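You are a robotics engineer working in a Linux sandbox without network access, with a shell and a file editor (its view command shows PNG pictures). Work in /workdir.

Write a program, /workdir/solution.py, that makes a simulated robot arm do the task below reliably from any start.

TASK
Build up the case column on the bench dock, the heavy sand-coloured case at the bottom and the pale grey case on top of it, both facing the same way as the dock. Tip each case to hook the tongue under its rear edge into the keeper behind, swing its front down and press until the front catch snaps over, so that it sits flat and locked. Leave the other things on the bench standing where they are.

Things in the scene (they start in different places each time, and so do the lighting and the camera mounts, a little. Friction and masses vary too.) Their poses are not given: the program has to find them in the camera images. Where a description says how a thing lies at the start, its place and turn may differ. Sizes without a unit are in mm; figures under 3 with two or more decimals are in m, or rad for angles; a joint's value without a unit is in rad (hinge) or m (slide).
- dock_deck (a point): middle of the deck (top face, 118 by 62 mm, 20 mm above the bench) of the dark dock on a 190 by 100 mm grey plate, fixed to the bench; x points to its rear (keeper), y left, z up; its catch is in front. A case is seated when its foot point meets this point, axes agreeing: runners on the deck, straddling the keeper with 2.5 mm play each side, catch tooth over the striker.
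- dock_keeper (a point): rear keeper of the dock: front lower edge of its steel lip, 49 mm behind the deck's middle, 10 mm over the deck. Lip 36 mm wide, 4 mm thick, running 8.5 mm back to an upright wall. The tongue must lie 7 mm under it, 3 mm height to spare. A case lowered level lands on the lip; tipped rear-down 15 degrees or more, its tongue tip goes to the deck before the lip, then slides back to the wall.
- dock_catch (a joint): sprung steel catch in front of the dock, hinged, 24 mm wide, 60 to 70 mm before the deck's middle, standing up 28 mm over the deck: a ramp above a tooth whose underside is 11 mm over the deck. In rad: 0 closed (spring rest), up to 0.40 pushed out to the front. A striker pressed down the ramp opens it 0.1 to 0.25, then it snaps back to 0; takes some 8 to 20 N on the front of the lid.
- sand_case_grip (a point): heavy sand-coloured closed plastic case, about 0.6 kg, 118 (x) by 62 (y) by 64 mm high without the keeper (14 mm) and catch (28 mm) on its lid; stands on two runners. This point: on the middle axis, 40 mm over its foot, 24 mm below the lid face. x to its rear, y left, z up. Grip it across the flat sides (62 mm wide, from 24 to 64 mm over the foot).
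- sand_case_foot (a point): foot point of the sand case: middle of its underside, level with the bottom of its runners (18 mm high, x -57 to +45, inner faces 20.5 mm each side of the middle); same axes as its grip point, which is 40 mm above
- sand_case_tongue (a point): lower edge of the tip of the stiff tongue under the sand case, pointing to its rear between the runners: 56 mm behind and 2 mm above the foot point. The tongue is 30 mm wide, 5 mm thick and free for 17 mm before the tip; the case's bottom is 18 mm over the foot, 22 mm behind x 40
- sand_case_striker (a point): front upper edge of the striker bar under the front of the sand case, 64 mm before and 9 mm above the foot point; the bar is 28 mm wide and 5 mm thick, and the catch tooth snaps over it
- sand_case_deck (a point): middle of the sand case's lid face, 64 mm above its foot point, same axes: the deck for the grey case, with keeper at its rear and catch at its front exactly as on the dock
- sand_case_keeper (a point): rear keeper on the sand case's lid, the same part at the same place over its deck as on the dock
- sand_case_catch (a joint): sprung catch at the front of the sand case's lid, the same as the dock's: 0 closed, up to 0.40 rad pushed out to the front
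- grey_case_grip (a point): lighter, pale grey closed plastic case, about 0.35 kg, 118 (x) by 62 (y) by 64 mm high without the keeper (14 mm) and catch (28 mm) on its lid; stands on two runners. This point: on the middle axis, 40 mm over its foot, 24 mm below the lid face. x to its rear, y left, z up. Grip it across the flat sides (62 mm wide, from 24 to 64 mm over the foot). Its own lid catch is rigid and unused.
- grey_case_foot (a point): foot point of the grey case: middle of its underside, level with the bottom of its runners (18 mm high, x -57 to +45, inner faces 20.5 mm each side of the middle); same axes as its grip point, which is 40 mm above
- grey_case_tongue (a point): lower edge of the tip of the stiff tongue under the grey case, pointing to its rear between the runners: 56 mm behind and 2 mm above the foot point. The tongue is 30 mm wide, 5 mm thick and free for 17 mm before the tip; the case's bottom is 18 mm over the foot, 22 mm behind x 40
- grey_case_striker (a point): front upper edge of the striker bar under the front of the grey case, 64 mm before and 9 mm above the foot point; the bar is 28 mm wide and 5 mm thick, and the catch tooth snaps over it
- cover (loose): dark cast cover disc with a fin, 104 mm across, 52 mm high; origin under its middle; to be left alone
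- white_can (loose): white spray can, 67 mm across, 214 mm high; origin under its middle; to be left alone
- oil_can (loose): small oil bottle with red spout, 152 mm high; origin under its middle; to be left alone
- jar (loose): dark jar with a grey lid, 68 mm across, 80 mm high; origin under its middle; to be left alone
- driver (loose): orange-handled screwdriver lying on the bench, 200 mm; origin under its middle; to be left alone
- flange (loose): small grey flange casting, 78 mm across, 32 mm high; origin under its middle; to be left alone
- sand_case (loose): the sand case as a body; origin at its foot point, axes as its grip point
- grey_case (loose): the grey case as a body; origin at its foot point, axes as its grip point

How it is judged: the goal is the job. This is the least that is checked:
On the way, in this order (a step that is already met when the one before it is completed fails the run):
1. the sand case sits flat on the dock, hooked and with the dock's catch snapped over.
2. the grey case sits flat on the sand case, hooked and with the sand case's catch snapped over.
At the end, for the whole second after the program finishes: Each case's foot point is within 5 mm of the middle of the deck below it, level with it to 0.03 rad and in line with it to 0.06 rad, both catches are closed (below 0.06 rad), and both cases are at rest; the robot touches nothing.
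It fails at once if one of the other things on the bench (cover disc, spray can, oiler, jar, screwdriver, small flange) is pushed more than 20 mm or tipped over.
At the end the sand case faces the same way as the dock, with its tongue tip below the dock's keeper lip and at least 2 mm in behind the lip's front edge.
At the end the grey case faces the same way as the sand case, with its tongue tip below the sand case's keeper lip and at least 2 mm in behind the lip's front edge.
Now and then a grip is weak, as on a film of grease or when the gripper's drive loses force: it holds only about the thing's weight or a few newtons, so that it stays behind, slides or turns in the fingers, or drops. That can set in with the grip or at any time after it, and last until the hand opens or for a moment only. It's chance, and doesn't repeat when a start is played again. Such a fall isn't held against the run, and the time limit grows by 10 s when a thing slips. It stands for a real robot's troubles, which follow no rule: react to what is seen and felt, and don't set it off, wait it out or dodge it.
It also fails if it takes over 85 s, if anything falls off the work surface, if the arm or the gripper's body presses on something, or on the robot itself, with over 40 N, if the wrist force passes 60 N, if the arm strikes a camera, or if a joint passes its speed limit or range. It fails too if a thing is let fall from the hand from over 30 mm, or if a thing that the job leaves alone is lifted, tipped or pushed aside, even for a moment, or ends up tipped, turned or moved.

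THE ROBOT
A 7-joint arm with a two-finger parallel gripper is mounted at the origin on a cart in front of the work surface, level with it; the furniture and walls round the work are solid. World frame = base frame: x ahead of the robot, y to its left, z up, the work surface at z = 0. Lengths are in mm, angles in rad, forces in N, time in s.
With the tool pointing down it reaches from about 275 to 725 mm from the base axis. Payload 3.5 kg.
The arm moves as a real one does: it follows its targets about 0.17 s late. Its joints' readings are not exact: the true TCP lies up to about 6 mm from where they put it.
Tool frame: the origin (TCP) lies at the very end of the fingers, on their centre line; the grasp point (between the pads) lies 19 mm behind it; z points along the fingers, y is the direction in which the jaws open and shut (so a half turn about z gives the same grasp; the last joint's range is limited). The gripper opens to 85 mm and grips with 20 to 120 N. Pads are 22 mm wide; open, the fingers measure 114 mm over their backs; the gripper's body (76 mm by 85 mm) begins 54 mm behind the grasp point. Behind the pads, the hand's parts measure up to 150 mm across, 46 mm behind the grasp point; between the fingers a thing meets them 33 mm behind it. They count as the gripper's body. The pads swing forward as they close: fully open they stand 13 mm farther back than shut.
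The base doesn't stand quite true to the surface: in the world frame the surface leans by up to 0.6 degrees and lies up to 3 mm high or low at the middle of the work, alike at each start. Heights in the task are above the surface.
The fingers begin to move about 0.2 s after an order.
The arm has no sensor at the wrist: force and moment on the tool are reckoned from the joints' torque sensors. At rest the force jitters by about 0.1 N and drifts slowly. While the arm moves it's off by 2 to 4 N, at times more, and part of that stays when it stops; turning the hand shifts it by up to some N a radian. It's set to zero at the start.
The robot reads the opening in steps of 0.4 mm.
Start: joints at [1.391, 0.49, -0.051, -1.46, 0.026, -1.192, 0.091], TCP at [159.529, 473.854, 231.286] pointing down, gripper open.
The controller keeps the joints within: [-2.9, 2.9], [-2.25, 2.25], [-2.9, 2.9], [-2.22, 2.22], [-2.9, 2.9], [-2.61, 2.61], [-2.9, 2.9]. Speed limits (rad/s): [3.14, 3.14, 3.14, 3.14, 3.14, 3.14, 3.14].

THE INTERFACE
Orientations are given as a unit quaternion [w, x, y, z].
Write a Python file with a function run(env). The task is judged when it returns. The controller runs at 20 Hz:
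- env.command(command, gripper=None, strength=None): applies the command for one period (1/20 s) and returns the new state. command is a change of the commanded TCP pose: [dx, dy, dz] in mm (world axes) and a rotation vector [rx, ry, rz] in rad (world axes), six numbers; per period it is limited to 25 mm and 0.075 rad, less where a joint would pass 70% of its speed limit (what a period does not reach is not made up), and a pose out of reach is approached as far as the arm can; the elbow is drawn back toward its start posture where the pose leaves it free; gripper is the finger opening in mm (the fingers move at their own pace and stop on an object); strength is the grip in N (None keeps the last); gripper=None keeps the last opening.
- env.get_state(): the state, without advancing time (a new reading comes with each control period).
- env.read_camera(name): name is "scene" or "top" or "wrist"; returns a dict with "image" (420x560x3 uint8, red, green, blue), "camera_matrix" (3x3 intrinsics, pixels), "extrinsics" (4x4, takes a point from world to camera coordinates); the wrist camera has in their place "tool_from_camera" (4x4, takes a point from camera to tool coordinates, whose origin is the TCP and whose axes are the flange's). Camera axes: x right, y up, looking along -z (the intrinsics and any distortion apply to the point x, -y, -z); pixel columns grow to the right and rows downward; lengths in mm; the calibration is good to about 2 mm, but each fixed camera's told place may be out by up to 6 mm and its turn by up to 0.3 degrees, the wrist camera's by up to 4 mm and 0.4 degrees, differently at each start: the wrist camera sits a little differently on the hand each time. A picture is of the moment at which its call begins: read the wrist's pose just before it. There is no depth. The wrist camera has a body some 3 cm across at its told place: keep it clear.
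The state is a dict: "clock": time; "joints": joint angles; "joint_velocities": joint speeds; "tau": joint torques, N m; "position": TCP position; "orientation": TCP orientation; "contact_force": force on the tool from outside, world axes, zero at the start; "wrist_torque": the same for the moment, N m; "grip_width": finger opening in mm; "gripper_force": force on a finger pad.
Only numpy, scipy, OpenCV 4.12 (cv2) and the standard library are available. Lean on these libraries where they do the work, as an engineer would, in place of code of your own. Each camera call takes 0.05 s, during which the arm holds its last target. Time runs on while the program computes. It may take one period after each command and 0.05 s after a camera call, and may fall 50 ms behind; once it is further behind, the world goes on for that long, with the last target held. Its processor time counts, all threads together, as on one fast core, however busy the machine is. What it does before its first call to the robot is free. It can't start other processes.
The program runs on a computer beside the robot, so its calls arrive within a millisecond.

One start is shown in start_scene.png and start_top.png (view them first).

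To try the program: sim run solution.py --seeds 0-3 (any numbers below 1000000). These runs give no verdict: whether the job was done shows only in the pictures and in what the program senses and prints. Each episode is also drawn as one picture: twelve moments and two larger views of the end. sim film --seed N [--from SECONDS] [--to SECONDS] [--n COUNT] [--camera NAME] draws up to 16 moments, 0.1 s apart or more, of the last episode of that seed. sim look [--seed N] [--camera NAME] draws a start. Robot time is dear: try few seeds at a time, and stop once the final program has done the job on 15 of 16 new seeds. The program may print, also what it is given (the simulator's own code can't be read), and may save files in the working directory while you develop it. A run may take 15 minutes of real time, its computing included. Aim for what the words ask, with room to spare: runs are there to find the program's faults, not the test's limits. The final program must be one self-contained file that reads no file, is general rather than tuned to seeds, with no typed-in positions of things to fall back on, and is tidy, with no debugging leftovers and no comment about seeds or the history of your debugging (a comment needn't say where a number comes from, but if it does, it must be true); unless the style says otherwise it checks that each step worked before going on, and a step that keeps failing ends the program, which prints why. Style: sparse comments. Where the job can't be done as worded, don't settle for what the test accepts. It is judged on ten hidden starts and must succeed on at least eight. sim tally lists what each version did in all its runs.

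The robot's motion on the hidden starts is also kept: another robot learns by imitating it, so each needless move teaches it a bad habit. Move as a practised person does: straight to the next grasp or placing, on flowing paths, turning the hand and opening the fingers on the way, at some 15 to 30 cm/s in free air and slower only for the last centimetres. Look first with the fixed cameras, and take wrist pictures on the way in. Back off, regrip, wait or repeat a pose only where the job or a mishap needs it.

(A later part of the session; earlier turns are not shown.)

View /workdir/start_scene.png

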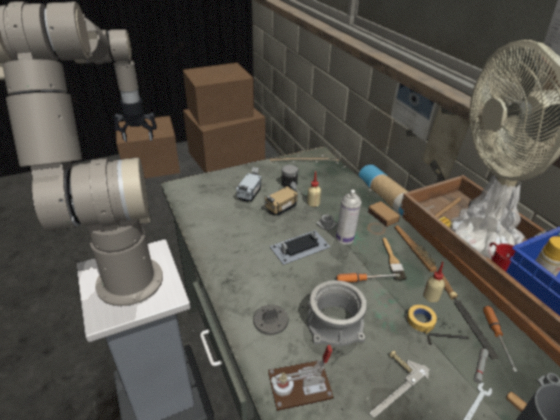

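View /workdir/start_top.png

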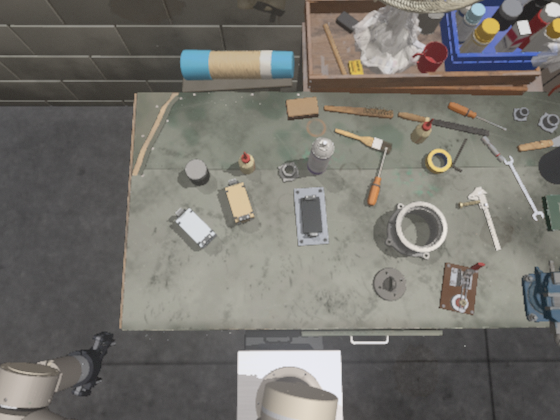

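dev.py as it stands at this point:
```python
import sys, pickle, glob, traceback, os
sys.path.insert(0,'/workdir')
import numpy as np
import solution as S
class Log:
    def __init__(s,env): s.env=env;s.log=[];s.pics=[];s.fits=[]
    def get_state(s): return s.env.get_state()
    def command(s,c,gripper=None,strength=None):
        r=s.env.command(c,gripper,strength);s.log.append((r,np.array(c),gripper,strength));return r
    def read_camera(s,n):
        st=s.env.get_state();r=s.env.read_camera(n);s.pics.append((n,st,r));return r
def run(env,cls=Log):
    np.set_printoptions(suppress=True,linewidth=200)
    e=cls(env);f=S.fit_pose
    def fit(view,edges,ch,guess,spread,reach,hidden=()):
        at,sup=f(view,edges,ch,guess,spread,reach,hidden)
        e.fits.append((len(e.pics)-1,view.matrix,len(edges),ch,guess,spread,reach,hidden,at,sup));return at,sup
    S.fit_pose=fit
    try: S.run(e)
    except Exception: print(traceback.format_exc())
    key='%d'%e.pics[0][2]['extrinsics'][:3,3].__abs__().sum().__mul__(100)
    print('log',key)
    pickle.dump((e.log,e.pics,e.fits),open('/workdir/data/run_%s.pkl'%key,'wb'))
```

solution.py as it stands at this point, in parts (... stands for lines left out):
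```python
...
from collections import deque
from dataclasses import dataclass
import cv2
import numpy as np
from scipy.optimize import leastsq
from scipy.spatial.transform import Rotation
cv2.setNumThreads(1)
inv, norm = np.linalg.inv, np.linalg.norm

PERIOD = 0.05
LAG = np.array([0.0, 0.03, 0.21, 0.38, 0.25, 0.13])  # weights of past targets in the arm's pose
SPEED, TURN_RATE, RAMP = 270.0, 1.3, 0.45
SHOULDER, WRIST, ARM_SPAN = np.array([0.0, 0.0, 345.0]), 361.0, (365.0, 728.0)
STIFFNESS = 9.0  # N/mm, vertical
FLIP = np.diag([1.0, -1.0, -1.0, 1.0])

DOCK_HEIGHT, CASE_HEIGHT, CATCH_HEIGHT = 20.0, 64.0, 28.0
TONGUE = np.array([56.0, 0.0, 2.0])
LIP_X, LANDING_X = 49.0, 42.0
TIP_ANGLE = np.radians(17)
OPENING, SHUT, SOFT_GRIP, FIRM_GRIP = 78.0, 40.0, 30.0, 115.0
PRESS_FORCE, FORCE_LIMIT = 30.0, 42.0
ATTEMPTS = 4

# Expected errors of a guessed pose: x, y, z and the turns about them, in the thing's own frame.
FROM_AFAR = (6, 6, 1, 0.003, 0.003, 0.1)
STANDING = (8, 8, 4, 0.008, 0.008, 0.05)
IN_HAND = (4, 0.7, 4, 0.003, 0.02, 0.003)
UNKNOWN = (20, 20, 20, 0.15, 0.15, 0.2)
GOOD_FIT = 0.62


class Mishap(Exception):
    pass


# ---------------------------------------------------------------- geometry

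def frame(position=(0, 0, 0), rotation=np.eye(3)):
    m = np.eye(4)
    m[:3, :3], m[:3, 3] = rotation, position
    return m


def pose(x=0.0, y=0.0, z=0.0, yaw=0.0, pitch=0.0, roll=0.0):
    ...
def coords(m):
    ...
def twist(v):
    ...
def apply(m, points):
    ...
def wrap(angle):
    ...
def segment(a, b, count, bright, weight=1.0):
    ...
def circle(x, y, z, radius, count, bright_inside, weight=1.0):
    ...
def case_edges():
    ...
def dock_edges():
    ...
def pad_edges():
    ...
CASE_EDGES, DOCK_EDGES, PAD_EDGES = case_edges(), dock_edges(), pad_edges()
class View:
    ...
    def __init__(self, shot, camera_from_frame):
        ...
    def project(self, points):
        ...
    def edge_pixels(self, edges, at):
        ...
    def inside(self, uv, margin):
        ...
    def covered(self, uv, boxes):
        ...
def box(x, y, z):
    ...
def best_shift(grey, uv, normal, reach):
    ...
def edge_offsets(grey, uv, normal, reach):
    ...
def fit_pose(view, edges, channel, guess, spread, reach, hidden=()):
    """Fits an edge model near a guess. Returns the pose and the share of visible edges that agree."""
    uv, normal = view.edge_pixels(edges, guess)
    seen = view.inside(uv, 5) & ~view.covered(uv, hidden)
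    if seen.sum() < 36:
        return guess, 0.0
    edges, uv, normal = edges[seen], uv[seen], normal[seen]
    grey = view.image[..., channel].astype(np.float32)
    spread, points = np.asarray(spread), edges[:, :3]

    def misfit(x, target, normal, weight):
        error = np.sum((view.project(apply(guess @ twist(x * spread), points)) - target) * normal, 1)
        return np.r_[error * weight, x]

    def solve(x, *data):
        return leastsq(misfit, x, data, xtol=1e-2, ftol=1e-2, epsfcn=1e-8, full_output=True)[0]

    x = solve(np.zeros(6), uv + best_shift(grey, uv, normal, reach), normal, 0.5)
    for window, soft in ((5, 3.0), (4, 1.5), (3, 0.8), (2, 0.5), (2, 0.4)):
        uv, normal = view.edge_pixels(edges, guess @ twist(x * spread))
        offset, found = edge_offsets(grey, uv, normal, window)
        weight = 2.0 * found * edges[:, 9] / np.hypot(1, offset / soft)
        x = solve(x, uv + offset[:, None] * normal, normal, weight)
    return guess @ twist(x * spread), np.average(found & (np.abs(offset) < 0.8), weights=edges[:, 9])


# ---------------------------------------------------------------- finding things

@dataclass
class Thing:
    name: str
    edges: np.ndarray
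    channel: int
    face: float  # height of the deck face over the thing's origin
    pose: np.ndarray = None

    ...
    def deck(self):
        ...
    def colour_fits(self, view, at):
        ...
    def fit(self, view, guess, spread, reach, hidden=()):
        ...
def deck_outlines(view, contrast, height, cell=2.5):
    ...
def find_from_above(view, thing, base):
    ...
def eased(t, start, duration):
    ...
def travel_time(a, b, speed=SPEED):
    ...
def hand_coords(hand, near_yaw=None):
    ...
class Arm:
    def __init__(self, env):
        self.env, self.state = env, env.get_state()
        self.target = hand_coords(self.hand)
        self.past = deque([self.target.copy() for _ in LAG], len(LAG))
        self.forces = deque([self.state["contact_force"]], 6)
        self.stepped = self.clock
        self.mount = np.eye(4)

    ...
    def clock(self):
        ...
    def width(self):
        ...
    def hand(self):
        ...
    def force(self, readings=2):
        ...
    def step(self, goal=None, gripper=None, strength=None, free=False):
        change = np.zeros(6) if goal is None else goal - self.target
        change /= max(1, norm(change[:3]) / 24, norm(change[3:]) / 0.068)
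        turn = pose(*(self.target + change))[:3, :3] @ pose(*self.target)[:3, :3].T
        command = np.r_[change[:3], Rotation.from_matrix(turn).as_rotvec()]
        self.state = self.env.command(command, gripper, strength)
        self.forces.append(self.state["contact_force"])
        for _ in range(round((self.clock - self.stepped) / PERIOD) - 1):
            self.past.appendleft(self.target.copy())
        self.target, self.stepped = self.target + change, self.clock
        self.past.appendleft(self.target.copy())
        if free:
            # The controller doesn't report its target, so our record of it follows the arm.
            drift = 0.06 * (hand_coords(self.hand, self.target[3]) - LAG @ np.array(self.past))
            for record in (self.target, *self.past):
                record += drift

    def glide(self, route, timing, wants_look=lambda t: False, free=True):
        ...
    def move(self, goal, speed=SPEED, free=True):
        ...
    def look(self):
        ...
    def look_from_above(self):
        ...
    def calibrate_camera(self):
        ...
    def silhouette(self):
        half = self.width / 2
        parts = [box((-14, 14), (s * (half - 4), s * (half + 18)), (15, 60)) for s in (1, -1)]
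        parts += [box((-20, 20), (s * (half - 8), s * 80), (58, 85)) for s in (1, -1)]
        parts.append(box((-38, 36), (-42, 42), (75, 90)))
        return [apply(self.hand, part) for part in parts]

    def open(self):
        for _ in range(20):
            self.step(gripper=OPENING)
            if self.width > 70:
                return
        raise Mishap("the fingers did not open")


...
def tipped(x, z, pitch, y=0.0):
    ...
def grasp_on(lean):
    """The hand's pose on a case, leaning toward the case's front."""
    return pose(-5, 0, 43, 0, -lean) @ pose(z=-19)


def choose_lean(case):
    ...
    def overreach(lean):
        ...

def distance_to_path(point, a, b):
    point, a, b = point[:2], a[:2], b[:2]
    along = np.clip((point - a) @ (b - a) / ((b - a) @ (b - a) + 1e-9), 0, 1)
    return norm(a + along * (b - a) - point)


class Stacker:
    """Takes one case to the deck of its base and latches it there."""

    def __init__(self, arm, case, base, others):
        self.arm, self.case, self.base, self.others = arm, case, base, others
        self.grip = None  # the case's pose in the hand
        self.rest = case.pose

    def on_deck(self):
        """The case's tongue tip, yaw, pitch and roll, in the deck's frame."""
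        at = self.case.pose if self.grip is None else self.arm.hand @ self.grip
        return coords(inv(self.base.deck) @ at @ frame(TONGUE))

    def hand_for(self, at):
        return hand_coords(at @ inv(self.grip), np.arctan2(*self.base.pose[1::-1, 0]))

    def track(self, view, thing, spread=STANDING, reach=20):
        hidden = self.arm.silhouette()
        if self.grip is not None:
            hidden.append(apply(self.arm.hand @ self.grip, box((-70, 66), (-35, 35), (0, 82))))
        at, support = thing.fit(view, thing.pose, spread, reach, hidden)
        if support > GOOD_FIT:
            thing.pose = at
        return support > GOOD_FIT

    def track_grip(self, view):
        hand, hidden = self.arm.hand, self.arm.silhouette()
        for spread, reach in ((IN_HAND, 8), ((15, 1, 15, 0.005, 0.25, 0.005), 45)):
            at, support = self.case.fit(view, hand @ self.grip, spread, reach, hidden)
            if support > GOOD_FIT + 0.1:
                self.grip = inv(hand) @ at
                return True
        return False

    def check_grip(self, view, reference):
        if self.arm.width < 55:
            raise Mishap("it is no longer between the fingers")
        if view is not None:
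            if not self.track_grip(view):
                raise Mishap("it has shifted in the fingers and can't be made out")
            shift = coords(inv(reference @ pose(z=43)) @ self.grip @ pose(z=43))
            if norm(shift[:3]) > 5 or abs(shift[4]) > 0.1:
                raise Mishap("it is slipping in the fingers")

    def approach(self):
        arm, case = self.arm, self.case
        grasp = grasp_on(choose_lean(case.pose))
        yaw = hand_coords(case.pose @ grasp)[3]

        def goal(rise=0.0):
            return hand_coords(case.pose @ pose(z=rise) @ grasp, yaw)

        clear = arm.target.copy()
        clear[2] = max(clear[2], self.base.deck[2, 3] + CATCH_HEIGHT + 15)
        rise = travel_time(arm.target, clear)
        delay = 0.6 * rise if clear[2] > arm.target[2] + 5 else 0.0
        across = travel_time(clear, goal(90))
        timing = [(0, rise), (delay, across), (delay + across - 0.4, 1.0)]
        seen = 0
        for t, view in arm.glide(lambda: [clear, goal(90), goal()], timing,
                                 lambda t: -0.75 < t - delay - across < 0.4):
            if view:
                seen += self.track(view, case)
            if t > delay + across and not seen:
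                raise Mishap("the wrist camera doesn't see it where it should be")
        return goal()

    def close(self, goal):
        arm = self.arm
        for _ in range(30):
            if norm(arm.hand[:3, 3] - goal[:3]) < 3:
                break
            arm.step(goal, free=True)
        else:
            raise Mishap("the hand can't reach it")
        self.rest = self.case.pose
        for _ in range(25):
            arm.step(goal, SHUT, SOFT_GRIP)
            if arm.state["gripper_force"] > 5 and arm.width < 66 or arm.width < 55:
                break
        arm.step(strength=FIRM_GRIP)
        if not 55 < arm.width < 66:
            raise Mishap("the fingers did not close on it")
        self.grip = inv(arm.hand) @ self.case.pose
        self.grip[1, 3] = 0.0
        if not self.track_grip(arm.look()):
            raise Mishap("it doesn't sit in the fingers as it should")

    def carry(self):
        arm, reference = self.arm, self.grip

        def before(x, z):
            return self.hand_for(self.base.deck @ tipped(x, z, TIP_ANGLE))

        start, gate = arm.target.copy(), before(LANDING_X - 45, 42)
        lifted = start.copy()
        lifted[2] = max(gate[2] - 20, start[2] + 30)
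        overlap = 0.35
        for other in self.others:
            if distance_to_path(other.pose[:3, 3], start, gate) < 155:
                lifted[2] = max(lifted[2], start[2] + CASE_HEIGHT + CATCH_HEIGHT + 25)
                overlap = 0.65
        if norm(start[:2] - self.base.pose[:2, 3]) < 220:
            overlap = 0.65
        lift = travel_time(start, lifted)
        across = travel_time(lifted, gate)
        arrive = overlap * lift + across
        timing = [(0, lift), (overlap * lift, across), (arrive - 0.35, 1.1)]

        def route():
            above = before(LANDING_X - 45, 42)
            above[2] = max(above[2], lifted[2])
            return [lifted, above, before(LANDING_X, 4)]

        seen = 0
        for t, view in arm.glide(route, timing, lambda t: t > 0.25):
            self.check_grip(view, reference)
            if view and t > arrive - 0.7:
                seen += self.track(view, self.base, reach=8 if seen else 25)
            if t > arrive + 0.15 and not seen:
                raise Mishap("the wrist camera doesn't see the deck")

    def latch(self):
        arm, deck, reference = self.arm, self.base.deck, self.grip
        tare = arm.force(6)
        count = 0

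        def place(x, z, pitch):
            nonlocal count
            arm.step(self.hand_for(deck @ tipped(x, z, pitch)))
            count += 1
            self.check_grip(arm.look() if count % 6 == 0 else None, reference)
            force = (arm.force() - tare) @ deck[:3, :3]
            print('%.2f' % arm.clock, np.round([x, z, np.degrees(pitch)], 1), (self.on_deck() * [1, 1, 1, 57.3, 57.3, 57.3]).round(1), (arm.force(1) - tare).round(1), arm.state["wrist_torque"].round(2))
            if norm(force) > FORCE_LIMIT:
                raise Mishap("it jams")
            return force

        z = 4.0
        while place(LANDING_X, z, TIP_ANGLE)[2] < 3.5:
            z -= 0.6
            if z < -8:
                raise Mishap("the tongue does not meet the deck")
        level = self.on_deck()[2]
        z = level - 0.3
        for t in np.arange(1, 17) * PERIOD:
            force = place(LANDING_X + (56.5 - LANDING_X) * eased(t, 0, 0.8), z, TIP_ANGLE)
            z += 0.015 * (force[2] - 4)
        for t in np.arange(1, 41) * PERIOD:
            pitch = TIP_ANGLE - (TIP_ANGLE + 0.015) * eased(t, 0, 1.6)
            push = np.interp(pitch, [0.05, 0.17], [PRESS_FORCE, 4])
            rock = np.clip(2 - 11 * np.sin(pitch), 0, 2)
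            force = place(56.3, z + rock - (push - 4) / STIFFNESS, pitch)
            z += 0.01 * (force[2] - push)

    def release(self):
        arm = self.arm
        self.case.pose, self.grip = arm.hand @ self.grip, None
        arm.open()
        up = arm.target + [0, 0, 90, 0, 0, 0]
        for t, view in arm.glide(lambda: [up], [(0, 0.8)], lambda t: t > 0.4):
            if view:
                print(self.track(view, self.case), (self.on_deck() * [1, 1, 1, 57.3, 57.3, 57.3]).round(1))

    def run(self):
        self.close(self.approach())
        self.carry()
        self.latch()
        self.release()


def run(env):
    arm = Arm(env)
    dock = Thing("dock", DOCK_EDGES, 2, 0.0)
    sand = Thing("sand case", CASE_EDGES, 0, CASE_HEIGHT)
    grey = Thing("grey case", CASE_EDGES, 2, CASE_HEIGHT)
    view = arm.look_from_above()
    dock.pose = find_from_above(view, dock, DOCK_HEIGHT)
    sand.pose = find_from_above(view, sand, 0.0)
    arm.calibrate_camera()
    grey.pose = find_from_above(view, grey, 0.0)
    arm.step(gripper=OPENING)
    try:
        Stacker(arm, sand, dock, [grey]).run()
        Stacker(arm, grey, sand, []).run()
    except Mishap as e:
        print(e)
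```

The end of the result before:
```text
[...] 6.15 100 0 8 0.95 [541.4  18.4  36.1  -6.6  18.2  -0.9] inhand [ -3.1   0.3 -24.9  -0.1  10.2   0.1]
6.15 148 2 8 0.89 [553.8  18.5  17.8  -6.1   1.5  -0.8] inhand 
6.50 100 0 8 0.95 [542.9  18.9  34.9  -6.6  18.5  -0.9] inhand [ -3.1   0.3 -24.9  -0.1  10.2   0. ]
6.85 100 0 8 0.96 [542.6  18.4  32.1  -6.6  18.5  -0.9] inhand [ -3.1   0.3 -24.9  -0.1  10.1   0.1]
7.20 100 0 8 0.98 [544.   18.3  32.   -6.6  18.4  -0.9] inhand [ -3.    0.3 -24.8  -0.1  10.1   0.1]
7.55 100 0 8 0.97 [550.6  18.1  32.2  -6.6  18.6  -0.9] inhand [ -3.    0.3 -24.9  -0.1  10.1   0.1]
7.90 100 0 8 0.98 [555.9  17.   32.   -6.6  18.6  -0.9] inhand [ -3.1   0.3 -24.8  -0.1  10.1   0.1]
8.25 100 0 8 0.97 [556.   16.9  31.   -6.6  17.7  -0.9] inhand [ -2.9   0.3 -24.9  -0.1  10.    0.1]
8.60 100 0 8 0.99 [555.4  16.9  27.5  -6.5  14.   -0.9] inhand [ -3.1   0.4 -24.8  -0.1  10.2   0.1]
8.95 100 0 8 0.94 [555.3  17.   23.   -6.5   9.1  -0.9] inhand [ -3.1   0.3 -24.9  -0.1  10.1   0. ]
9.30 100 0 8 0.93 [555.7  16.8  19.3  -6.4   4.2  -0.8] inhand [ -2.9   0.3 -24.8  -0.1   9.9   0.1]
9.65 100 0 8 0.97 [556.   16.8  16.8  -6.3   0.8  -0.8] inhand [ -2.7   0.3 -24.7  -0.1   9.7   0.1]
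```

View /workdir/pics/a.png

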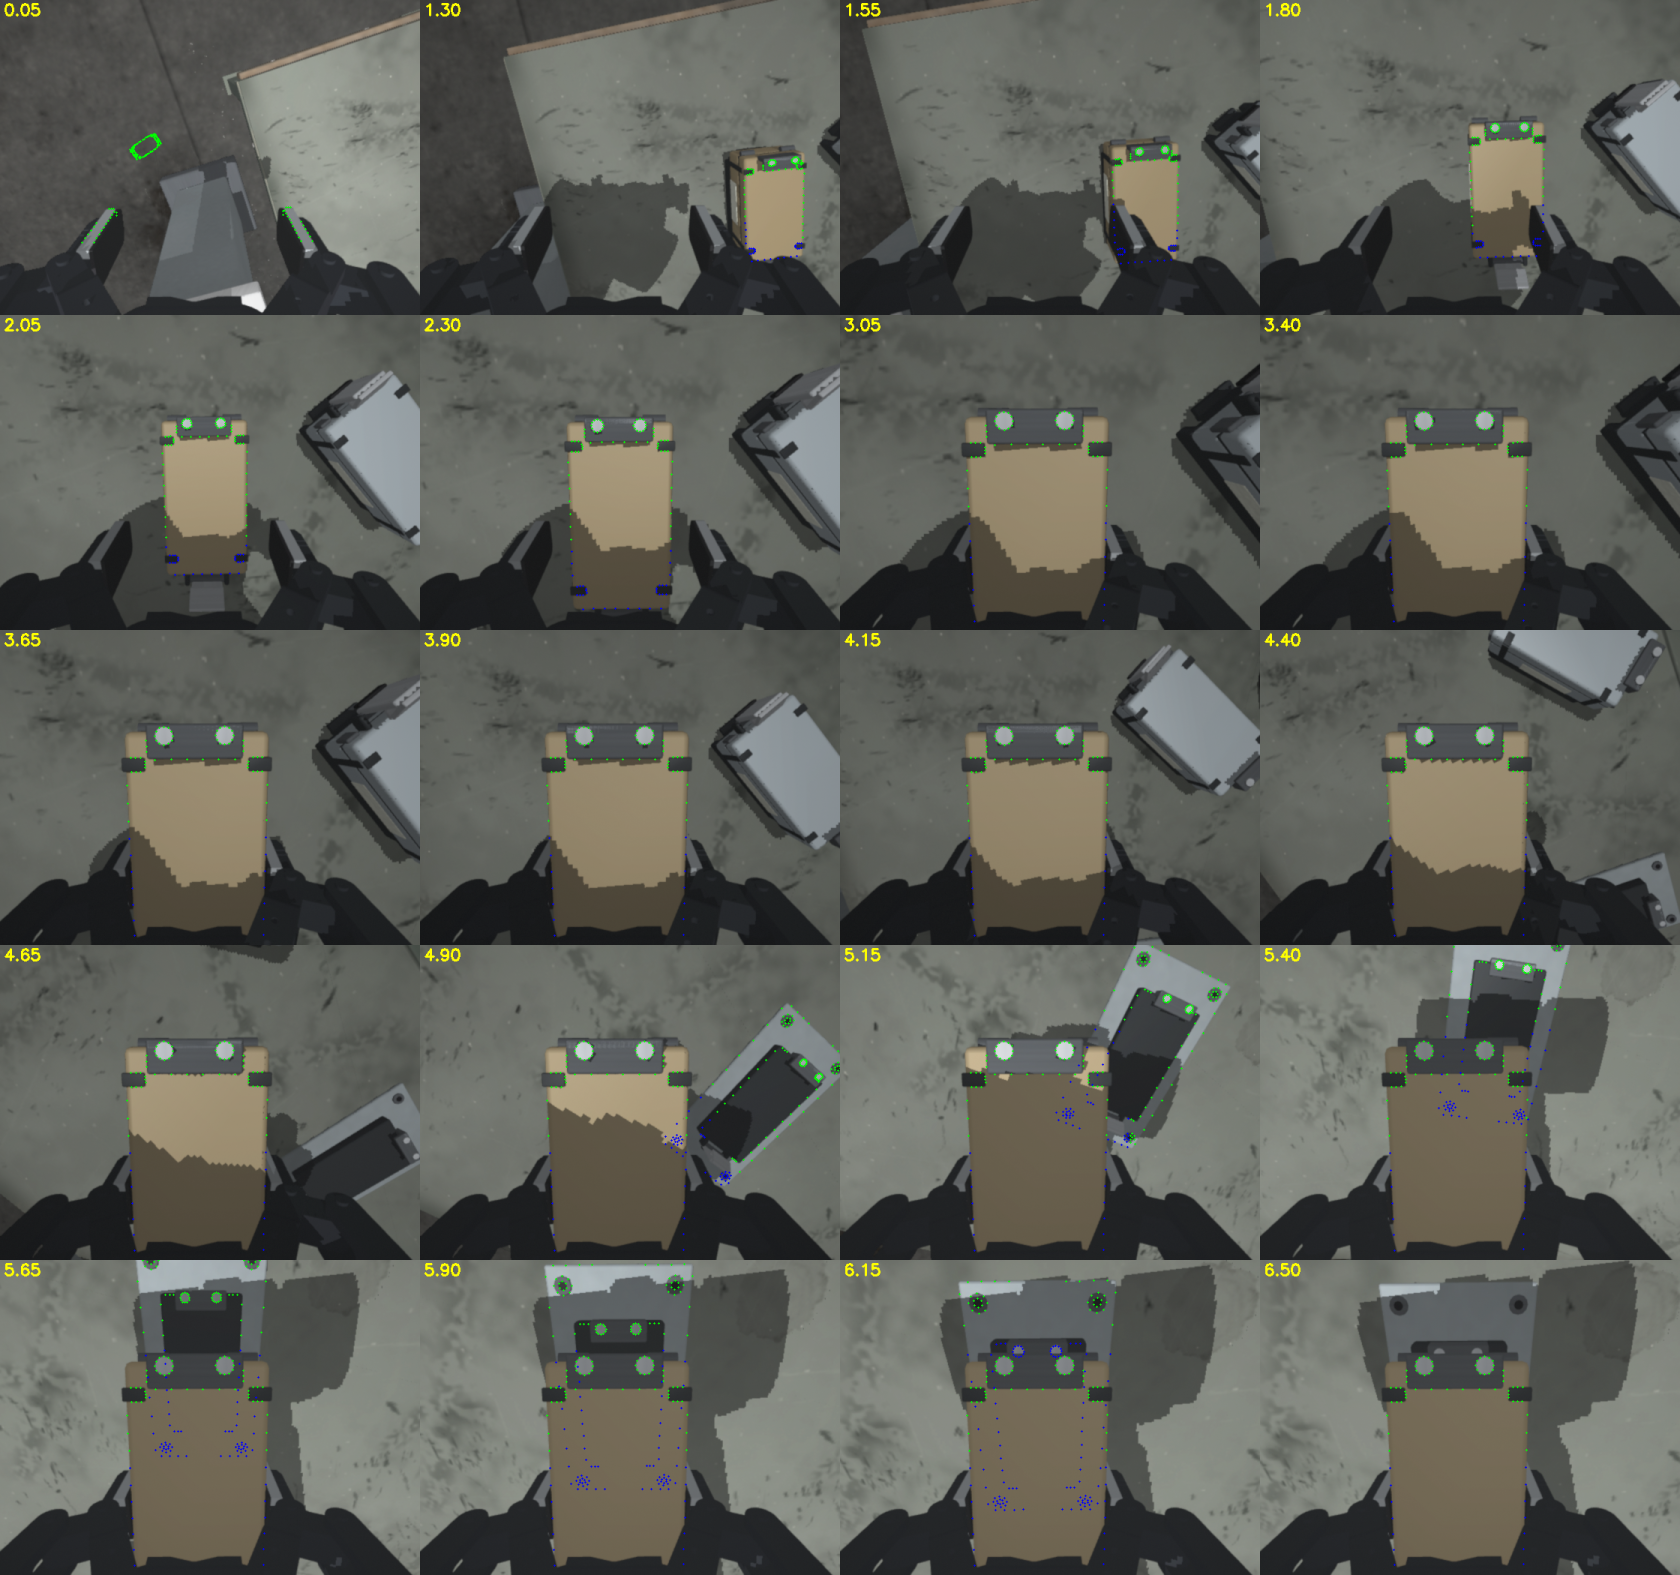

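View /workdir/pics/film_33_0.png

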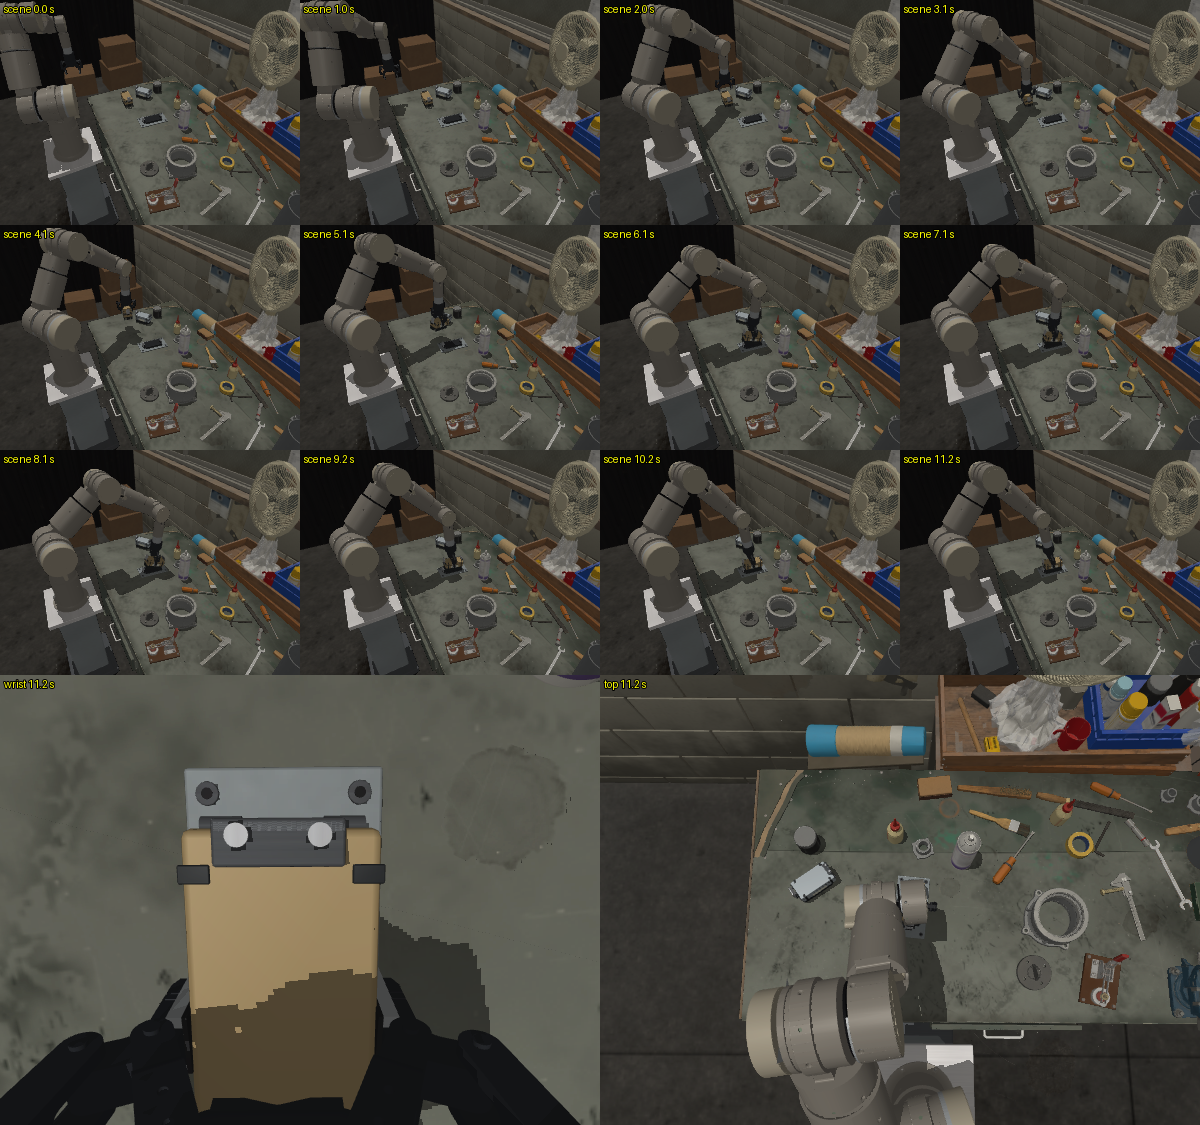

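```bash
cd /workdir; python3 - <<'E'
s=open('solution.py').read()
s=s.replace('''            drift = 0.06 * (hand_coords(self.hand, self.target[3]) - LAG @ np.array(self.past))
''','''            expected = LAG @ np.array(self.past)
            lead = norm((self.target - expected) * [1, 1, 1, 150, 150, 150])
            drift = 0.15 / (1 + (lead / 10) ** 2) * (hand_coords(self.hand, self.target[3]) - expected)
''')
s=s.replace('''        parts += [box((-20, 20), (s * (half - 8), s * 80), (58, 85)) for s in (1, -1)]
        parts.append(box((-38, 36), (-42, 42), (75, 90)))
''','''        parts += [box((-20, 18), (s * (half - 2), s * 80), (60, 75)) for s in (1, -1)]
        parts.append(box((-38, 26), (-42, 42), (75, 80)))
''')
s=s.replace("STIFFNESS = 9.0  # N/mm, vertical","STIFFNESS = 13.0  # N/mm, pressing down")
s=s.replace("LIP_X, LANDING_X = 49.0, 42.0","LANDING_X = 42.0")
s=s.replace("PRESS_FORCE, FORCE_LIMIT = 30.0, 42.0","TOUCH_FORCE, PRESS_FORCE, FORCE_LIMIT = 4.0, 26.0, 46.0")
s=s.replace("ATTEMPTS = 4","ATTEMPTS = 5")
s=s.replace('''class Mishap(Exception):
    pass
''','''class Mishap(Exception):
    """A step failed."""


class Slip(Mishap):
    """A step failed, and the grip can't be trusted."""
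''')
s=s.replace('''    pose: np.ndarray = None
''','''    weight: float = 0.0
    pose: np.ndarray = None
''')
s=s[:s.index('class Stacker:')]+'''class Stacker:
    """Takes one case to the deck of its base and latches it there."""

    def __init__(self, arm, case, base, others):
        self.arm, self.case, self.base, self.others = arm, case, base, others
        self.rest = case.pose  # a free place on the bench
        self.grip = self.first_grip = None  # the case's pose in the hand, now and as it was taken
        self.tare = np.zeros(3)
        self.level = 0.0  # height at which the deck was felt, in the deck's frame as seen

    def where(self):
        return self.case.pose if self.grip is None else self.arm.hand @ self.grip

    def on_deck(self):
        """The case's tongue tip, yaw, pitch and roll, in the deck's frame."""
        return coords(inv(self.base.deck) @ self.where() @ frame(TONGUE))

    def tongue_is_down(self):
        x, y, z, yaw, _, roll = self.on_deck()
        return 32 < x < 62 and abs(y) < 7 and abs(z) < 7 and abs(yaw) < 0.12 and abs(roll) < 0.08

    def seated(self):
        error = np.abs(self.on_deck() - [*TONGUE + [0, 0, self.level], 0, 0, 0])
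        return np.all(error < [3.5, 3.5, 3.0, 0.04, 0.022, 0.025])

    def hand_for(self, x, z, pitch, y=0.0):
        hand = self.base.deck @ tipped(x, z, pitch, y) @ inv(self.grip)
        return hand_coords(hand, coords(self.base.pose)[3])

    # seeing

    def track(self, view, thing, spread=STANDING, reach=20):
        hidden = self.arm.silhouette()
        if self.grip is not None:
            hidden.append(apply(self.where(), box((-70, 64), (-34, 34), (0, 80))))
        at, support = thing.fit(view, thing.pose, spread, reach, hidden)
        if support > GOOD_FIT:
            thing.pose = at
        return support > GOOD_FIT

    def track_grip(self, view):
        hand, hidden = self.arm.hand, self.arm.silhouette()
        for spread, reach in ((IN_HAND, 8), (SLIPPED, 45)):
            at, support = self.case.fit(view, hand @ self.grip, spread, reach, hidden)
            if support > CLOSE_FIT:
                self.grip = inv(hand) @ at
                return True
        return False

    def check_grip(self, view=None):
        if self.arm.width < 55:
            raise Slip("it is no longer between the fingers")
        if view is not None:
            if not self.track_grip(view):
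                raise Slip("it has shifted in the fingers and can't be made out")
            shift = coords(inv(self.first_grip @ pose(z=GRIP_Z)) @ self.grip @ pose(z=GRIP_Z))
            if norm(shift[:3]) > 5 or abs(shift[4]) > 0.1:
                raise Slip("it is slipping in the fingers")

    def search(self, view):
        """Looks for the case about its last known place: as it was, then standing at any heading."""
        x, y, _, yaw, _, _ = coords(self.case.pose)
        levels = [self.rest[2, 3]]
        if norm(self.base.pose[:2, 3] - [x, y]) < 100:
            levels.insert(0, self.base.deck[2, 3] + 10)
        turns = sorted(np.radians(np.arange(-168, 181, 12)), key=abs)
        guesses = [self.case.pose] + [pose(x, y, z, yaw + turn) for turn in turns for z in levels]
        hidden = self.arm.silhouette()
        for guess in guesses:
            at, support = self.case.fit(view, guess, UNKNOWN, 90, hidden)
            if support > 0.4:
                at, support = self.case.fit(view, at, UNKNOWN, 4, hidden)
            if support > CLOSE_FIT and at[2, 2] > 0.85:
                self.case.pose = at
                return True
        return False

    # the steps

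    def approach(self):
        arm, case = self.arm, self.case
        tilt = np.clip(self.on_deck()[4], 0, 0.2) if self.tongue_is_down() else 0.0
        grasp = grasp_on(choose_lean(case.pose @ pose(pitch=-tilt)))
        yaw = hand_coords(case.pose @ grasp)[3]

        def goal(rise=0.0):
            return hand_coords(case.pose @ pose(z=rise) @ grasp, yaw)

        x, y, _, turn, _, roll = np.abs(coords(inv(case.pose) @ arm.hand))
        if x < 25 and y < 5 and turn < 0.1 and roll < 0.1:
            arm.move(goal(), 150)
            return goal()
        clear = arm.target.copy()
        clear[2] = max(clear[2], max(self.base.deck[2, 3], case.deck[2, 3]) + CATCH_HEIGHT + 15)
        rise = travel_time(arm.target, clear)
        delay = 0.6 * rise if clear[2] > arm.target[2] + 5 else 0.0
        arrive = delay + travel_time(clear, goal(90))
        timing = [(0, rise), (delay, arrive - delay), (arrive - 0.35, 0.95)]
        seen = 0
        for t, view in arm.glide(lambda: [clear, goal(90), goal()], timing,
                                 lambda t: -0.7 < t - arrive < 0.3):
            if view:
                seen += self.track(view, case, reach=8 if seen else 25)
            if t > arrive - 0.05 and not seen:
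                raise Mishap("the wrist camera doesn't see it where it should be")
        return goal()

    def close(self, goal):
        arm = self.arm
        for _ in range(30):
            if norm(arm.hand[:3, 3] - goal[:3]) < 6:
                break
            arm.step(goal, free=True)
        else:
            raise Mishap("the hand can't reach it")
        for _ in range(25):
            arm.step(goal, SHUT, SOFT_GRIP, free=arm.width > 70)
            if arm.width > 70:
                self.tare = arm.force(4) - [0, 0, self.case.weight]
            elif arm.state["gripper_force"] > 5 or arm.width < 55:
                break
        arm.step(strength=FIRM_GRIP)
        if not 55 < arm.width < 66:
            raise Slip("the fingers did not close on it")
        self.grip = inv(arm.hand) @ self.case.pose
        if not self.track_grip(arm.look()):
            raise Slip("it doesn't sit in the fingers as it should")
        self.first_grip = self.grip

    def carry(self):
        """Lifts the case, turns and tips it on the way, and brings its tongue down before the lip."""
        arm = self.arm
        start, gate = arm.target.copy(), self.hand_for(*GATE, TIP_ANGLE)
        lifted = start.copy()
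        lifted[2] = max(gate[2] - 15, start[2] + 30)
        head_start = 0.65 if norm(start[:2] - self.base.pose[:2, 3]) < 230 else 0.35
        for other in self.others:
            if distance_to_path(other.pose[:3, 3], start, gate) < 155:
                lifted[2] = max(lifted[2], other.deck[2, 3] + CATCH_HEIGHT + GRIP_Z + 5)
                head_start = 0.65
        lift = travel_time(start, lifted)
        across = travel_time(lifted, gate)
        arrive = head_start * lift + across
        timing = [(0, lift), (arrive - across, across), (arrive - 0.35, 1.1)]

        def route():
            above = self.hand_for(*GATE, TIP_ANGLE)
            above[2] = max(above[2], lifted[2])
            return [lifted, above, self.hand_for(LANDING_X, 2.5, TIP_ANGLE)]

        seen = 0
        for t, view in arm.glide(route, timing, lambda t: 0.3 < t < arrive + 0.5):
            self.check_grip(view)
            if view and t > arrive - 0.6:
                seen += self.track(view, self.base, reach=8 if seen else 25)
            if t > arrive + 0.1 and not seen:
                raise Mishap("the wrist camera doesn't see the deck")
        self.tare = arm.force(4)

    def feel(self, x, z, pitch, y=0.0, free=False):
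        """One step near the deck. Returns the contact force in the deck's axes."""
        self.arm.step(self.hand_for(x, z, pitch, y), free=free)
        self.check_grip()
        force = (self.arm.force() - self.tare) @ self.base.deck[:3, :3]
        if norm(force) > FORCE_LIMIT:
            raise Mishap("it jams")
        return force

    def land(self):
        for z in np.arange(2.5, -7, -0.5):
            if self.feel(LANDING_X, z, TIP_ANGLE, free=z > 0.5)[2] > TOUCH_FORCE - 0.5:
                _, y, self.level, *_ = self.on_deck()
                if self.level < 5 and abs(y) < 5:
                    return
                raise Mishap("the tongue came down in the wrong place")
        self.check_grip(self.arm.look())
        raise Slip("the deck can't be felt under the tongue")

    def work(self, x_end, pitch_end, duration, hold=0.0):
        """Slides and swings the case with its rear on the deck, pressing harder as it comes flat."""
        x0, y0, _, _, pitch0, _ = self.on_deck()
        sink = side = 0.0
        for t in np.arange(PERIOD, duration + hold + 1e-6, PERIOD):
            s = eased(t, 0, duration)
            pitch = pitch0 + s * (pitch_end - pitch0)
            extra = np.interp(pitch, (0.06, 0.17), (PRESS_FORCE - TOUCH_FORCE, 0)) * min(1, t / 0.4)
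            extra *= pitch_end < pitch0
            rocked = np.clip(TONGUE[2] - 11 * np.sin(pitch), 0, TONGUE[2])  # on the runners' heels
            force = self.feel(x0 + s * (x_end - x0) - 0.05 * extra,
                              self.level + rocked - sink - (TOUCH_FORCE + extra) / STIFFNESS,
                              pitch, (1 - s) * y0 - side)
            sink = np.clip(sink + 0.012 * (TOUCH_FORCE + extra - force[2]), -4, 3)
            side = np.clip(side + 0.1 * s * self.on_deck()[1], -2, 2)
        self.check_grip(self.arm.look())
        return force

    def hook(self):
        if self.on_deck()[4] < TIP_ANGLE - 0.06:
            self.work(self.on_deck()[0], TIP_ANGLE, 0.8)
        self.work(TONGUE[0], TIP_ANGLE, 0.65, hold=0.05)
        x, _, z, *_ = self.on_deck()
        if x < TONGUE[0] - 3.5 or z > self.level + 3:
            raise Mishap("the tongue did not go under the lip")

    def press(self):
        force = self.work(TONGUE[0], -0.014, 1.25, hold=0.25)
        _, _, z, _, pitch, _ = self.on_deck()
        front = z - self.level - TONGUE[2] + 120 * pitch
        if force[2] < PRESS_FORCE / 2 or front > 1.5:
            raise Slip("its front did not go down past the catch")

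    def release(self):
        arm = self.arm
        self.case.pose = self.where()
        if self.tongue_is_down():
            arm.step(hand_coords(arm.hand, arm.target[3]), OPENING)
        self.grip = None
        arm.open()

    def confirm(self):
        if not self.track(self.arm.look(), self.case, LET_GO, 15) or not self.seated():
            raise Mishap("let go, it doesn't sit flat and locked")

    # after a mishap

    def back_out(self):
        """Draws the tongue out from under the lip with the case still in hand."""
        if self.tongue_is_down():
            self.work(self.on_deck()[0], TIP_ANGLE, 0.6)
            self.work(LANDING_X, TIP_ANGLE, 0.6)

    def set_down(self):
        """Lowers a slipping case to the deck if it is over it, or else to the nearest free bench."""
        arm, here = self.arm, coords(self.where())
        x, y, z, yaw, _, _ = self.on_deck()
        start = arm.target.copy()
        if abs(y) < 12 and abs(yaw) < 0.2 and -15 < x < 65 and z > -7:
            if z < 7 or x > LANDING_X + 5 and z < 18:
                return

            def goal():
                return self.hand_for(LANDING_X, 1, TIP_ANGLE - 0.05)
        else:
            spots = np.linspace(here[:2], self.rest[:2, 3], 12)
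            spot = next((p for p in spots if all(norm(p - thing.pose[:2, 3]) > 170
                                                 for thing in (self.base, *self.others))), None)
            place = self.rest if spot is None else pose(*spot, self.rest[2, 3], here[3])
            heading = hand_coords(place @ inv(self.grip), None if spot is None else start[3])[3]

            def goal():
                return hand_coords(pose(z=1) @ place @ inv(self.grip), heading)

        def route():
            return [np.r_[goal()[:2], start[2], goal()[3:]], goal()]

        over, down = route()
        across = travel_time(start, over)
        delay = 0.7 * across if norm(over[:2] - start[:2]) > 30 else 0.0
        tare = arm.force(4)
        timing = [(0, across), (delay, travel_time(over, down, 180))]
        for _, view in arm.glide(route, timing, lambda t: True, free=False):
            if arm.width < 55 or norm(arm.force() - tare) > 18:
                return
            if view and self.track_grip(view):
                self.case.pose = self.where()

    def find_again(self):
        arm, case = self.arm, self.case
        if self.search(arm.look()):
            return
        above = hand_coords(arm.hand, arm.target[3])
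        above[2] = max(above[2], self.base.deck[2, 3] + 100, 180)
        above[4:] = 0
        arm.move(above)
        if self.search(arm.look()):
            return
        # Swing clear of the bench, so that the top camera sees all of it.
        arm.move(arm.home)
        view = arm.look_from_above()
        for base in (0.0, self.base.deck[2, 3]):
            found = find_from_above(view, case, base)
            if found is not None:
                case.pose = found
                return
        raise Lost("it is not to be found standing on its runners")

    def recover(self, mishap):
        if self.grip is not None and not isinstance(mishap, Slip):
            return self.back_out()
        if self.grip is not None and self.arm.width > 55:
            self.set_down()
        self.release()
        self.find_again()

    def attempt(self):
        if self.grip is None:
            self.close(self.approach())
        if self.tongue_is_down():
            _, _, z, _, pitch, _ = self.on_deck()
            self.level = z - np.clip(TONGUE[2] - 11 * np.sin(pitch), 0, TONGUE[2])
        else:
            self.carry()
            self.land()
        if self.on_deck()[0] < TONGUE[0] - 2.5:
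            self.hook()
        self.press()
        self.release()
        self.confirm()

    def run(self):
        mishap = None
        for _ in range(ATTEMPTS):
            try:
                if mishap:
                    self.recover(mishap)
                return self.attempt()
            except Mishap as error:
                mishap = error
                print(f"{self.case.name}, at {self.arm.clock:.1f} s: {error}")
        if self.grip is not None:
            self.set_down()
            self.release()
        raise GiveUp(f"the {self.case.name} failed {ATTEMPTS} times")


def run(env):
    arm = Arm(env)
    dock = Thing("dock", DOCK_EDGES, 2, 0.0)
    sand = Thing("sand case", CASE_EDGES, 0, CASE_HEIGHT, weight=5.9)
    grey = Thing("grey case", CASE_EDGES, 2, CASE_HEIGHT, weight=3.4)
    try:
        arm.calibrate_camera()
        view = arm.look_from_above()
        for thing, base in ((dock, DOCK_HEIGHT), (sand, 0.0), (grey, 0.0)):
            thing.pose = find_from_above(view, thing, base)
            if thing.pose is None:
                raise GiveUp(f"the top camera doesn't show the {thing.name}")
        arm.step(gripper=OPENING)
        Stacker(arm, sand, dock, [grey]).run()
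        Stacker(arm, grey, sand, []).run()
        print("both cases are latched")
    except GiveUp as error:
        print(f"stopped: {error}")
    if arm.target[2] < 180:
        arm.move(hand_coords(pose(*arm.target) @ pose(z=80), arm.target[3]), 200)
'''
s=s.replace('''raise Lost("it is not to be found standing on its runners")''','''raise GiveUp(f"the {case.name} is not to be found standing on its runners")''')
s=s.replace('''can't be trusted."""
''','''can't be trusted."""


class GiveUp(Exception):
    """The job can't go on."""
''')
s=s.replace('''UNKNOWN = (''','''SLIPPED = (15, 2, 15, 0.005, 0.25, 0.02)
LET_GO = (4, 4, 4, 0.01, 0.04, 0.02)
UNKNOWN = (''').replace("GOOD_FIT = 0.62","GOOD_FIT, CLOSE_FIT = 0.62, 0.72")
s=s.replace("LANDING_X = 42.0","GRIP_Z = 43.0\nGATE, LANDING_X = (0.0, 42.0), 42.0  # tongue tip on the way in (x, z), and where it lands").replace("pose(-5, 0, 43, 0, -lean)","pose(-5, 0, GRIP_Z, 0, -lean)")
s=s.replace('''        self.target = hand_coords(self.hand)
''','''        self.home, self.target = hand_coords(self.hand), hand_coords(self.hand)
''').replace('raise Mishap("the fingers did not open")','raise GiveUp("the fingers did not open")')
open('solution.py','w').write(s)

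d=open('dev.py').read()
d=d.replace("    try: S.run(e)","""    e.trace=[]
    def wrap(name):
        f=getattr(S.Stacker,name)
        def g(self,*a,**k):
            try: return f(self,*a,**k)
            finally:
                od=(self.on_deck()*[1,1,1,57.3,57.3,57.3]).round(1);F=(self.arm.force(1)-self.tare).round(1)
                line='%-8s %.2f %s F %s lvl %.1f'%(name,self.arm.clock,od,F,self.level)
                if name=='close' and self.grip is not None: line+=' grip %s q %s'%((S.coords(self.grip)*[1,1,1,57.3,57.3,57.3]).round(1),self.arm.state['joints'].round(2))
                e.trace.append(line)
                if name!='feel': print(line)
        setattr(S.Stacker,name,g)
    for n in 'close land hook press confirm set_down find_again back_out feel'.split(): wrap(n)
    try: S.run(e)""").replace("    pickle.dump(","    open('/workdir/data/run_%s.txt'%key,'w').write('\\n'.join(e.trace))\n    pickle.dump(")
open('dev.py','w').write(d)
E
sim run dev.py --seeds 0-3
```

```text
seed 0: stopped at 19.00 s: the program stopped with an error, or used up its computing time (19.0 s)
  peaks (forces smoothed over 0.04 s; joint_speed as a share of its limit): {'wrist_N': 31.56, 'joint_speed': 0.44}
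  printed:
    Traceback (most recent call last):
      File "/workdir/dev.py", line 34, in run
        key='%d'%e.pics[0][2]['extrinsics'][:3,3].__abs__().sum().__mul__(100)
                 ~~~~~~~~~~~~^^^^^^^^^^^^^^
    KeyError: 'extrinsics'
    close    3.05 [-110.   321.3  -25.2   90.7    1.2    0.5] F [ 2.7  2.5 19.1] lvl 0.0 grip [ -2.7   0.6 -25.4   0.1  10.1   0.2] q [ 0.54  0.82  0.04 -1.56  0.15 -0.67 -1.02]
    land     6.55 [42.5 -0.3  0.6 -0.  17.   0. ] F [-1.4 -0.6  5. ] lvl 0.6
    hook     7.25 [55.6 -0.3  0.8 -0.  16.9  0. ] F [ 0.1 -0.9  2.6] lvl 0.6
    press    8.80 [58.   0.1  2.7  0.  -0.7  0. ] F [-4.   0.1 30.1] lvl 0.6
    confirm  9.15 [57.8  0.   2.6  0.1 -0.7  0. ] F [-0.  -0.4 10.4] lvl 0.6
    close    12.25 [ 75.2 261.  -80.4 -48.7  -0.2   0.4] F [-0.9  1.3  1.2] lvl 0.0 grip [ -3.1   0.2 -23.1   0.   10.    0.1] q [ 0.66  1.22 -0.05 -0.78 -0.14 -1.17  1.65]
    land     15.50 [42.8 -1.  -0.  -0.  17.  -0.1] F [-2.1 -0.4  5.7] lvl -0.0
    hook     16.20 [55.6  0.2 -0.1  0.  16.9  0. ] F [-1.8 -0.7  9.7] lvl -0.0
    press    17.75 [57.9  0.1  2.6  0.  -0.3  0. ] F [-7.2  1.5 33.2] lvl -0.0
    confirm  18.10 [57.3  0.4  2.3  0.  -0.1  0.5] F [ 0.5 -0.   5.3] lvl -0.0
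    both cases are latched
seed 1: stopped at 21.45 s: the program stopped with an error, or used up its computing time (21.45 s)
  peaks (forces smoothed over 0.04 s; joint_speed as a share of its limit): {'wrist_N': 29.2, 'joint_speed': 0.47}
  printed:
    Traceback (most recent call last):
      File "/workdir/dev.py", line 34, in run
        key='%d'%e.pics[0][2]['extrinsics'][:3,3].__abs__().sum().__mul__(100)
                 ~~~~~~~~~~~~^^^^^^^^^^^^^^
    KeyError: 'extrinsics'
    close    4.30 [  61.3  205.2  -22.7 -142.6   -0.5    0.4] F [-1.   0.9  7.3] lvl 0.0 grip [ -2.3   0.3 -25.7  -0.1  10.   -0.1] q [ 0.48  1.25 -0.14 -0.7   0.04 -1.35  2.63]
    land     8.15 [41.3  0.1  0.2  0.1 17.1  0. ] F [-1.6  1.8  8. ] lvl 0.2
    hook     8.85 [55.9 -0.1  0.6  0.  16.7  0. ] F [-3.7 -0.3 15.1] lvl 0.2
    press    10.40 [58.2 -0.3  2.3  0.1 -0.8  0. ] F [ 0.6  2.7 15.7] lvl 0.2
    confirm  10.75 [58.1 -0.3  2.2  0.1 -0.8  0.2] F [-0.3 -0.6  7. ] lvl 0.2
    close    14.30 [  9.  470.  -83.7  89.2   0.8  -0.4] F [-1.8 -1.7 19.7] lvl 0.0 grip [ -3.3   1.  -24.7   0.   10.4   0.3] q [ 0.41  0.81  0.28 -1.56 -0.07 -0.75 -1.17]
    land     17.95 [42.1 -0.6 -0.  -0.  17.  -0. ] F [-1.8  1.4  5.1] lvl -0.0
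    hook     18.65 [55.2 -0.2  0.1 -0.1 16.9 -0. ] F [-0.3 -0.1  4.7] lvl -0.0
    press    20.20 [57.4 -1.   2.1 -0.1 -0.4 -0.2] F [-4.8  2.3 30. ] lvl -0.0
    confirm  20.55 [56.7 -0.9  1.5 -0.   0.  -0. ] F [-0.2 -0.1  3.9] lvl -0.0
    both cases are latched
seed 2: stopped at 27.40 s: the program stopped with an error, or used up its computing time (27.4 s)
  peaks (forces smoothed over 0.04 s; joint_speed as a share of its limit): {'wrist_N': 44.14, 'joint_speed': 0.58}
  printed:
    Traceback (most recent call last):
      File "/workdir/dev.py", line 34, in run
        key='%d'%e.pics[0][2]['extrinsics'][:3,3].__abs__().sum().__mul__(100)
                 ~~~~~~~~~~~~^^^^^^^^^^^^^^
    KeyError: 'extrinsics'
    close    3.00 [-76.3 403.8 -24.4  66.9   1.    0.2] F [ 1.2  0.6 24.7] lvl 0.0 grip [ -3.6   0.6 -24.5  -0.   10.3   0.1] q [ 0.53  0.7  -0.02 -1.87  0.31 -0.49 -1.18]
    land     6.30 [42.2 -0.9  1.3 -0.  17.  -0.1] F [ 0.6 -1.3  7.3] lvl 1.3
    hook     7.00 [55.2  0.1  1.5 -0.  16.9 -0. ] F [-1.2 -0.7  2.7] lvl 1.3
    press    8.55 [56.4 -2.5  3.2 -0.1 -0.4 -0.2] F [-1.3  2.  32.4] lvl 1.3
    confirm  8.90 [55.9 -1.9  2.8 -0.  -0.2  0.2] F [2.4 0.  4.9] lvl 1.3
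    close    12.15 [132.2 214.2 -79.8 -93.6  -0.    0.5] F [-1.3  1.7  4.3] lvl 0.0 grip [ -2.7   0.2 -23.1   0.1   9.9  -0.1] q [ 0.52  1.21 -0.16 -0.82 -0.03 -1.16  1.86]
    grey case, at 12.6 s: it is slipping in the fingers
    set_down 12.80 [134.2 213.9 -45.  -93.7   0.1   1.1] F [-1.3  0.   2.7] lvl 0.0
    find_again 13.25 [132.4 214.1 -74.9 -94.    0.   11.1] F [-0.1  0.4  4.4] lvl 0.0
    grey case, at 14.2 s: the wrist camera doesn't see it where it should be
    find_again 14.25 [123.2 214.8 -80.7 -93.4  -0.1   0.7] F [-0.6 -1.6  4. ] lvl 0.0
    close    16.10 [123.3 215.8 -80.2 -93.4  -0.1   0.5] F [-0.7  3.1 11.3] lvl 0.0 grip [ -3.2   0.3 -22.2   0.1  10.2  -0. ] q [ 0.47  1.13  0.01 -0.97 -0.21 -1.12  1.95]
    grey case, at 17.8 s: it is slipping in the fingers
    set_down 19.65 [109.1 135.7 -73.5 -37.4  -0.4   0.8] F [ 1.2 -2.3  1.2] lvl 0.0
    find_again 19.95 [110.3 137.5 -80.7 -36.6  -0.3   0.1] F [ 2.8 -1.4  2.1] lvl 0.0
    close    20.75 [111.4 137.5 -80.7 -36.5  -0.2   0.1] F [-1.8  0.6  4.9] lvl 0.0 grip [ -1.8   0.3 -24.3   0.1  10.   -0.1] q [ 0.32  0.89 -0.04 -1.52 -0.14 -0.62  0.79]
    land     23.90 [41.7 -0.4 -0.2  0.  17.1 -0. ] F [0.  0.1 7.5] lvl -0.2
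    hook     24.60 [55.4 -0.1 -0.1 -0.1 16.8  0. ] F [-0.2 -1.1  9.5] lvl -0.2
    press    26.15 [58.4 -0.7  2.1 -0.  -0.3 -0.1] F [-1.3  2.8 33.7] lvl -0.2
    confirm  26.50 [58.1 -0.4  1.6  0.3  0.2  0.1] F [ 0.  -1.2  1.8] lvl -0.2
    both cases are latched
seed 3: stopped at 22.00 s: the program stopped with an error, or used up its computing time (22.0 s)
  peaks (forces smoothed over 0.04 s; joint_speed as a share of its limit): {'wrist_N': 27.4, 'joint_speed': 0.32}
  printed:
    Traceback (most recent call last):
      File "/workdir/dev.py", line 34, in run
        key='%d'%e.pics[0][2]['extrinsics'][:3,3].__abs__().sum().__mul__(100)
                 ~~~~~~~~~~~~^^^^^^^^^^^^^^
    KeyError: 'extrinsics'
    close    3.60 [ 77.4 300.1 -25.6  92.5   1.    0.6] F [ 1.7  2.  20. ] lvl 0.0 grip [ -2.4   0.7 -26.3   0.   10.2   0.3] q [ 0.24  0.98  0.18 -1.15  0.01 -0.98 -1.33]
    land     6.80 [42.1 -0.6  0.1 -0.  17.  -0. ] F [-2.5  1.5  6.3] lvl 0.1
    hook     7.50 [55.3 -0.2  0.4 -0.1 16.8 -0. ] F [-1.5 -0.4  3.8] lvl 0.1
    press    9.05 [57.9 -0.4  1.9 -0.1 -0.8  0. ] F [-4.9  4.6 30.7] lvl 0.1
    confirm  9.40 [57.9 -0.5  2.1 -0.1 -0.9  0.2] F [-0.6 -0.1  5.8] lvl 0.1
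    close    13.90 [ -89.4  400.8  -84.1 -172.4    0.6    0.6] F [-1.7  0.2  3.1] lvl 0.0 grip [ -2.1   0.6 -24.9  -0.   10.    0.2] q [ 0.45  1.01  0.5  -1.13 -0.35 -1.25 -2.41]
    land     18.50 [41.9 -1.5 -0.4 -0.2 17.  -0.1] F [ 0.4 -0.8  6.3] lvl -0.4
    hook     19.20 [54.9 -0.7 -0.4 -0.2 16.9 -0. ] F [-1.6 -0.   6.4] lvl -0.4
    press    20.75 [57.3 -1.7  2.1 -0.3 -0.5 -0.1] F [-1.8 -0.1 33.1] lvl -0.4
    confirm  21.10 [57.2 -1.9  1.5 -0.3 -0.2  0.5] F [-0.8  0.5  4. ] lvl -0.4
    both cases are latched
seed 0 drawn, picture: /workdir/pics/film_37_0.png
seed 1 drawn, picture: /workdir/pics/film_37_1.png
seed 2 drawn, picture: /workdir/pics/film_37_2.png
seed 3 drawn, picture: /workdir/pics/film_37_3.png
4 run
```

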